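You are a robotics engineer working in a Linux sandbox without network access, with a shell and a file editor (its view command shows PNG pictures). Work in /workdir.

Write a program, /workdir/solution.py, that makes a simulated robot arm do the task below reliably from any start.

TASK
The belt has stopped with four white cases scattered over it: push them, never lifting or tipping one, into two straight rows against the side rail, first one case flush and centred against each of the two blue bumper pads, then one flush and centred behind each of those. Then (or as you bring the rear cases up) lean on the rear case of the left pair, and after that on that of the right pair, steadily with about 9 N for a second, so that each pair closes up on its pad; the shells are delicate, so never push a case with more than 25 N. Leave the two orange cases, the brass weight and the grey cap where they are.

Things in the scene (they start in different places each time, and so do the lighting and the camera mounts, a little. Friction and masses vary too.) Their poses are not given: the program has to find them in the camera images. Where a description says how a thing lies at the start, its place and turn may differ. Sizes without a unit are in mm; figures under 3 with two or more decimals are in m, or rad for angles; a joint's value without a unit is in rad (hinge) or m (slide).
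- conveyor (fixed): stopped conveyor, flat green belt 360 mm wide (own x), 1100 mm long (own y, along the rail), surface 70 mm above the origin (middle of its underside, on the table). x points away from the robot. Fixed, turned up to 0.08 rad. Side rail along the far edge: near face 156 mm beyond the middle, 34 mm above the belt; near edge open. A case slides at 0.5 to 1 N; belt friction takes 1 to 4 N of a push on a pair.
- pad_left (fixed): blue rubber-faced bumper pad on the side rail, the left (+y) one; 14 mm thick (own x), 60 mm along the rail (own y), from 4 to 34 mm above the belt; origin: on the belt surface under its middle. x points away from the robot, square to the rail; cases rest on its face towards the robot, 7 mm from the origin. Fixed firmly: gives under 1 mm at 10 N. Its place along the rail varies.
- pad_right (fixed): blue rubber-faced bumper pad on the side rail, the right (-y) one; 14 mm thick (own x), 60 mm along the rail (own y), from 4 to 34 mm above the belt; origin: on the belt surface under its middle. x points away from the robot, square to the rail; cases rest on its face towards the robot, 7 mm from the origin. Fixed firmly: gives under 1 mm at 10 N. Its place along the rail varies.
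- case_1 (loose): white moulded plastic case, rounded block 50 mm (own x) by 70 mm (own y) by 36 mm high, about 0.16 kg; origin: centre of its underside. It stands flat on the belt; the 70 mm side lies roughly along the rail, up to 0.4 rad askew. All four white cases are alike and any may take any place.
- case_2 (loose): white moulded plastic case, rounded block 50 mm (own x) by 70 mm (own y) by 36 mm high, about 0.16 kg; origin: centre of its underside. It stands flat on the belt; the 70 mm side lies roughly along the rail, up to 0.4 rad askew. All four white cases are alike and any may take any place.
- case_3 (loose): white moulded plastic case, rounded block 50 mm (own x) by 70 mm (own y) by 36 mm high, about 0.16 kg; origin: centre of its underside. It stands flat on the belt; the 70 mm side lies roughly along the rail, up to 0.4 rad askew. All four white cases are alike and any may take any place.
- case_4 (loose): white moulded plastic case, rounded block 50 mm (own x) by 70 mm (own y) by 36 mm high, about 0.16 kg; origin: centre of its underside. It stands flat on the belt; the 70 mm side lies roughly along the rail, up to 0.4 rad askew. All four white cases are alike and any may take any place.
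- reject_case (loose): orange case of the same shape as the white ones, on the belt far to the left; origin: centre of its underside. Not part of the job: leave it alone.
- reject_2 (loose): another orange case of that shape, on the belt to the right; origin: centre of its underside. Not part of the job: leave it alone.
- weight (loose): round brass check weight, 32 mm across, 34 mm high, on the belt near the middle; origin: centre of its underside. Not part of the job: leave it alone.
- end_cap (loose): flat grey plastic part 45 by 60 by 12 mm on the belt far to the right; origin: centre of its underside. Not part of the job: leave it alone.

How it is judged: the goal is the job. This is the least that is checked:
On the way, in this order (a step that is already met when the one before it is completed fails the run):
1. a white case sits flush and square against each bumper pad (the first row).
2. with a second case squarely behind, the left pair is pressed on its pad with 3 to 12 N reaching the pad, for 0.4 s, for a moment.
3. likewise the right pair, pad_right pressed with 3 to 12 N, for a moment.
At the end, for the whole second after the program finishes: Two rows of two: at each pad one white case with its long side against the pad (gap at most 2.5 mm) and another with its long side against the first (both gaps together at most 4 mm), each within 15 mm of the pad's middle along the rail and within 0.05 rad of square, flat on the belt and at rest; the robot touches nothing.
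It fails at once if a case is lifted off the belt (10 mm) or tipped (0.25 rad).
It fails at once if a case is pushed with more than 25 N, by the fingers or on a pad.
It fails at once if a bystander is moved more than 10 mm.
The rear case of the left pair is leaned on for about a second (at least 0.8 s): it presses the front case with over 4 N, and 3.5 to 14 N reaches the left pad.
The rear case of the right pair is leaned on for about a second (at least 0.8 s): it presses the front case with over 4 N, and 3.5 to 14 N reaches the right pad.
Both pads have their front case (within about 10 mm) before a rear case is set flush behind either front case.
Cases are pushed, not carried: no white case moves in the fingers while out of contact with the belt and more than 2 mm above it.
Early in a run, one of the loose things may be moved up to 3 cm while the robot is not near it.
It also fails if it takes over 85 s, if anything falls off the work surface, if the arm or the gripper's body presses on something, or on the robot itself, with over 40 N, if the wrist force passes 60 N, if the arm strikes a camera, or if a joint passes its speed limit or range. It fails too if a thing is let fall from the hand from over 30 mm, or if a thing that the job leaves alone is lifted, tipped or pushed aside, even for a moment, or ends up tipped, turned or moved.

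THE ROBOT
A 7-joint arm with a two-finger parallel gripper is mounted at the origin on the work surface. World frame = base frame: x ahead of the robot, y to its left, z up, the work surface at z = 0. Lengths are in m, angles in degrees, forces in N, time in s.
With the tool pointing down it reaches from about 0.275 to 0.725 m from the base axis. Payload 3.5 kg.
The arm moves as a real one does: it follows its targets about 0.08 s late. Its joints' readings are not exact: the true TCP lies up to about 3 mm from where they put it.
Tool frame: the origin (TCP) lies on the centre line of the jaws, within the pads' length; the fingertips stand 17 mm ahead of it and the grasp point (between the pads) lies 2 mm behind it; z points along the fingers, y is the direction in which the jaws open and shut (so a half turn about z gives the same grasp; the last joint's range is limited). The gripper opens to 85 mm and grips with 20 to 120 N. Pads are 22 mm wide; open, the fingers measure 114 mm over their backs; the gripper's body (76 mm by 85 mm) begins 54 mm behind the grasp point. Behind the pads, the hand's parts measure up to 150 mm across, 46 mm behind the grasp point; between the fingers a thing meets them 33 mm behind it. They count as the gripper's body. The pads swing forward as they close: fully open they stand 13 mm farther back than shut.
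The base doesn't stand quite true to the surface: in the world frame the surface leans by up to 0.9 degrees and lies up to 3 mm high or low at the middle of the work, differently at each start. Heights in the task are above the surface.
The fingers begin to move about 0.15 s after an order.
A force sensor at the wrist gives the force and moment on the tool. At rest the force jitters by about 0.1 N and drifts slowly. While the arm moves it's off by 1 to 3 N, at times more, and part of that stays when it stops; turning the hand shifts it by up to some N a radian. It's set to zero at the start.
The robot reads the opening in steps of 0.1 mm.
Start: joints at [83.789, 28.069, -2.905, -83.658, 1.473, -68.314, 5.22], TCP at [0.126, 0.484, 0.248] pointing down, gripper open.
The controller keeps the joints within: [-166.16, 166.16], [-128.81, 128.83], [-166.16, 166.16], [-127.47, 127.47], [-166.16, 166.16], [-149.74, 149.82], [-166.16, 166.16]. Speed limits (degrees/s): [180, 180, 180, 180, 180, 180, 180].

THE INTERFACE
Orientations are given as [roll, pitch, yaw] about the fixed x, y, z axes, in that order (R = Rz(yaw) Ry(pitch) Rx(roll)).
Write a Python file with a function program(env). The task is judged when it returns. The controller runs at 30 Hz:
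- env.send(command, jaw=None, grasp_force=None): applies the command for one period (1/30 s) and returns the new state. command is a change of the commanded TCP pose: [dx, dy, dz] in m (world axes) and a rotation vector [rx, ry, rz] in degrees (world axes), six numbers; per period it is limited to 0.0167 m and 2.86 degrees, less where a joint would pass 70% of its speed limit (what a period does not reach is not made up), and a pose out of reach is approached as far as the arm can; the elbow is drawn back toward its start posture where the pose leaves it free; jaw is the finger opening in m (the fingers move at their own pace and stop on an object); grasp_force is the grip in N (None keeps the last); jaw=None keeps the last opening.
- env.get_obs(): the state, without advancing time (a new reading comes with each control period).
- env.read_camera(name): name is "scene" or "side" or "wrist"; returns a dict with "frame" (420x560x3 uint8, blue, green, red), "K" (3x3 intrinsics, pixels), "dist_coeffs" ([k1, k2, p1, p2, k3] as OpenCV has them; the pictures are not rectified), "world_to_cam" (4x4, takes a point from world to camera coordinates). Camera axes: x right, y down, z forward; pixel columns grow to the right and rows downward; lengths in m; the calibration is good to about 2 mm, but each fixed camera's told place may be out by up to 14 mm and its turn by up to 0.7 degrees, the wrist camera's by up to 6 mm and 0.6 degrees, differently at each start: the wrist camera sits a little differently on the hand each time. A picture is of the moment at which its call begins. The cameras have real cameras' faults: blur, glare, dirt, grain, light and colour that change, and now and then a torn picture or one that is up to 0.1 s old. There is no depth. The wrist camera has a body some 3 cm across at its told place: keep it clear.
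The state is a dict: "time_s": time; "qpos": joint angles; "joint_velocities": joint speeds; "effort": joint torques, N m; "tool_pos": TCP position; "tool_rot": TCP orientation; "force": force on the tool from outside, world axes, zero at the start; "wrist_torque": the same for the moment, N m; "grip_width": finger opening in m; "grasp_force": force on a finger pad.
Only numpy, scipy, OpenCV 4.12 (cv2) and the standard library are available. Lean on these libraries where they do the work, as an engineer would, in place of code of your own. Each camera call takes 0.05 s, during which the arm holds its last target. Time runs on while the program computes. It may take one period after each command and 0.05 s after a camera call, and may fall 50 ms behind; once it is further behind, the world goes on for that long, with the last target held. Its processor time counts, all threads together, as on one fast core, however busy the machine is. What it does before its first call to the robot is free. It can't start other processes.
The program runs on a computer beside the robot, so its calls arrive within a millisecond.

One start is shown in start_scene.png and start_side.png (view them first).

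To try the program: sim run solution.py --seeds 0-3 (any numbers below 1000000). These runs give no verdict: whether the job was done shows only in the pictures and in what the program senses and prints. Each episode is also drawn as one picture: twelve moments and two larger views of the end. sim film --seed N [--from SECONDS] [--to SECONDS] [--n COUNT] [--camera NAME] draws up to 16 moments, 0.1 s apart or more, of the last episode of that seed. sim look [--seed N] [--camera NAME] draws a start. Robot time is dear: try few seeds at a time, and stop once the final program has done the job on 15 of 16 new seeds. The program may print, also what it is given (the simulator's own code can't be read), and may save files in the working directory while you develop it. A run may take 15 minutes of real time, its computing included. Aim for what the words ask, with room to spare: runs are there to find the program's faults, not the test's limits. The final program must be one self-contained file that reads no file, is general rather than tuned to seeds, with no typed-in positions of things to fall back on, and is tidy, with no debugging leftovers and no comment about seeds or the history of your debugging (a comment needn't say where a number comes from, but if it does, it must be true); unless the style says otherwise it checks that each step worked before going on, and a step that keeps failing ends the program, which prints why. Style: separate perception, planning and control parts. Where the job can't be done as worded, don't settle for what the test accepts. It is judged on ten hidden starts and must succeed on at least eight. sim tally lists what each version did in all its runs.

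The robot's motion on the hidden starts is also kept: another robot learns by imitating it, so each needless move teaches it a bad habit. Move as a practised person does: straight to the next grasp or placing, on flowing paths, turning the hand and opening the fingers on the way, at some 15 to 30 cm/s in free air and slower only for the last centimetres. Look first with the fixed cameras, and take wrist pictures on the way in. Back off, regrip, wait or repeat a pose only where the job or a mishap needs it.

View /workdir/start_scene.png

View /workdir/start_side.png

```bash
cd /workdir; ls -la; sim --help; sim run --help; sim look --help; sim film --help; nproc; python3 -V
```

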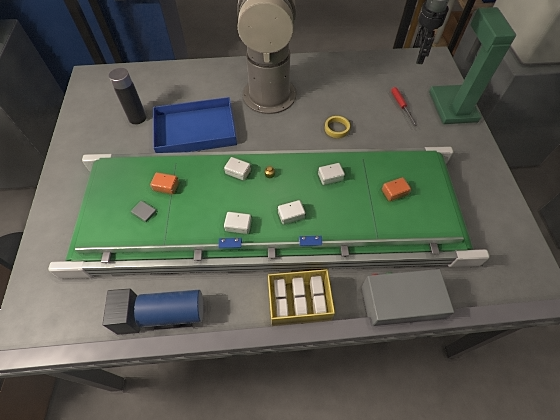

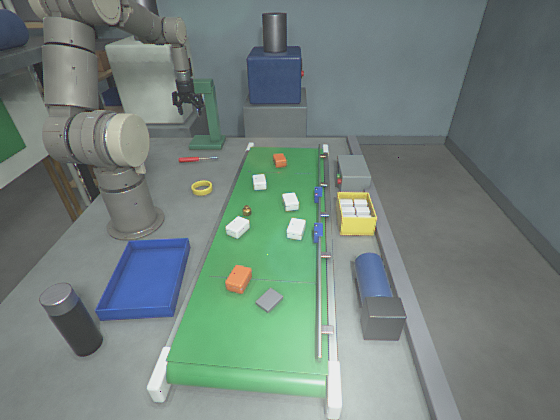

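```text
total 628
drwxr-xr-x  3 agent agent   4096 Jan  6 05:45 .
drwxr-xr-x 23 root  root    4096 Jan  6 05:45 ..
drwxr-xr-x  2 agent agent   4096 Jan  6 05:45 pics
-rw-r--r--  1 agent agent 286157 Jan  1  1970 start_scene.png
-rw-r--r--  1 agent agent 341552 Jan  1  1970 start_side.png
usage: sim [-h] {run,look,film,tally} ...

positional arguments:
  {run,look,film,tally}

options:
  -h, --help            show this help message and exit
usage: sim run [-h] [--seeds SEEDS] [--film] program

positional arguments:
  program

options:
  -h, --help     show this help message and exit
  --seeds SEEDS
  --film
usage: sim look [-h] [--seed SEED] [--camera CAMERA]

options:
  -h, --help       show this help message and exit
  --seed SEED
  --camera CAMERA
usage: sim film [-h] [--seed SEED] [--from START] [--to STOP] [--n N]
                [--camera CAMERA]

options:
  -h, --help       show this help message and exit
  --seed SEED
  --from START
  --to STOP
  --n N
  --camera CAMERA
4
Python 3.13.15
```

```bash
cd /workdir; ls -la . pics; sim tally; for s in 1 2 3 4 5 6; do sim look --seed $s --camera scene; done; sim look --seed 1 --camera wrist; ls pics; python3 -c "import cv2,scipy,numpy;print(cv2.__version__,scipy.__version__,numpy.__version__)"; python3 -c "import matplotlib"
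```

```text
.:
total 628
drwxr-xr-x  3 agent agent   4096 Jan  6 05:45 .
drwxr-xr-x 23 root  root    4096 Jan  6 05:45 ..
drwxr-xr-x  2 agent agent   4096 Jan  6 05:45 pics
-rw-r--r--  1 agent agent 286157 Jan  1  1970 start_scene.png
-rw-r--r--  1 agent agent 341552 Jan  1  1970 start_side.png

pics:
total 8
drwxr-xr-x 2 agent agent 4096 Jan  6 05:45 .
drwxr-xr-x 3 agent agent 4096 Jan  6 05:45 ..
no runs yet
picture: /workdir/pics/look_1.png
picture: /workdir/pics/look_2.png
picture: /workdir/pics/look_3.png
picture: /workdir/pics/look_4.png
picture: /workdir/pics/look_5.png
picture: /workdir/pics/look_6.png
picture: /workdir/pics/look_7.png
look_1.png
look_2.png
look_3.png
look_4.png
look_5.png
look_6.png
look_7.png
4.12.0 1.16.1 2.3.5
Traceback (most recent call last):
  File "<string>", line 1, in <module>
    import matplotlib
ModuleNotFoundError: No module named 'matplotlib'
```

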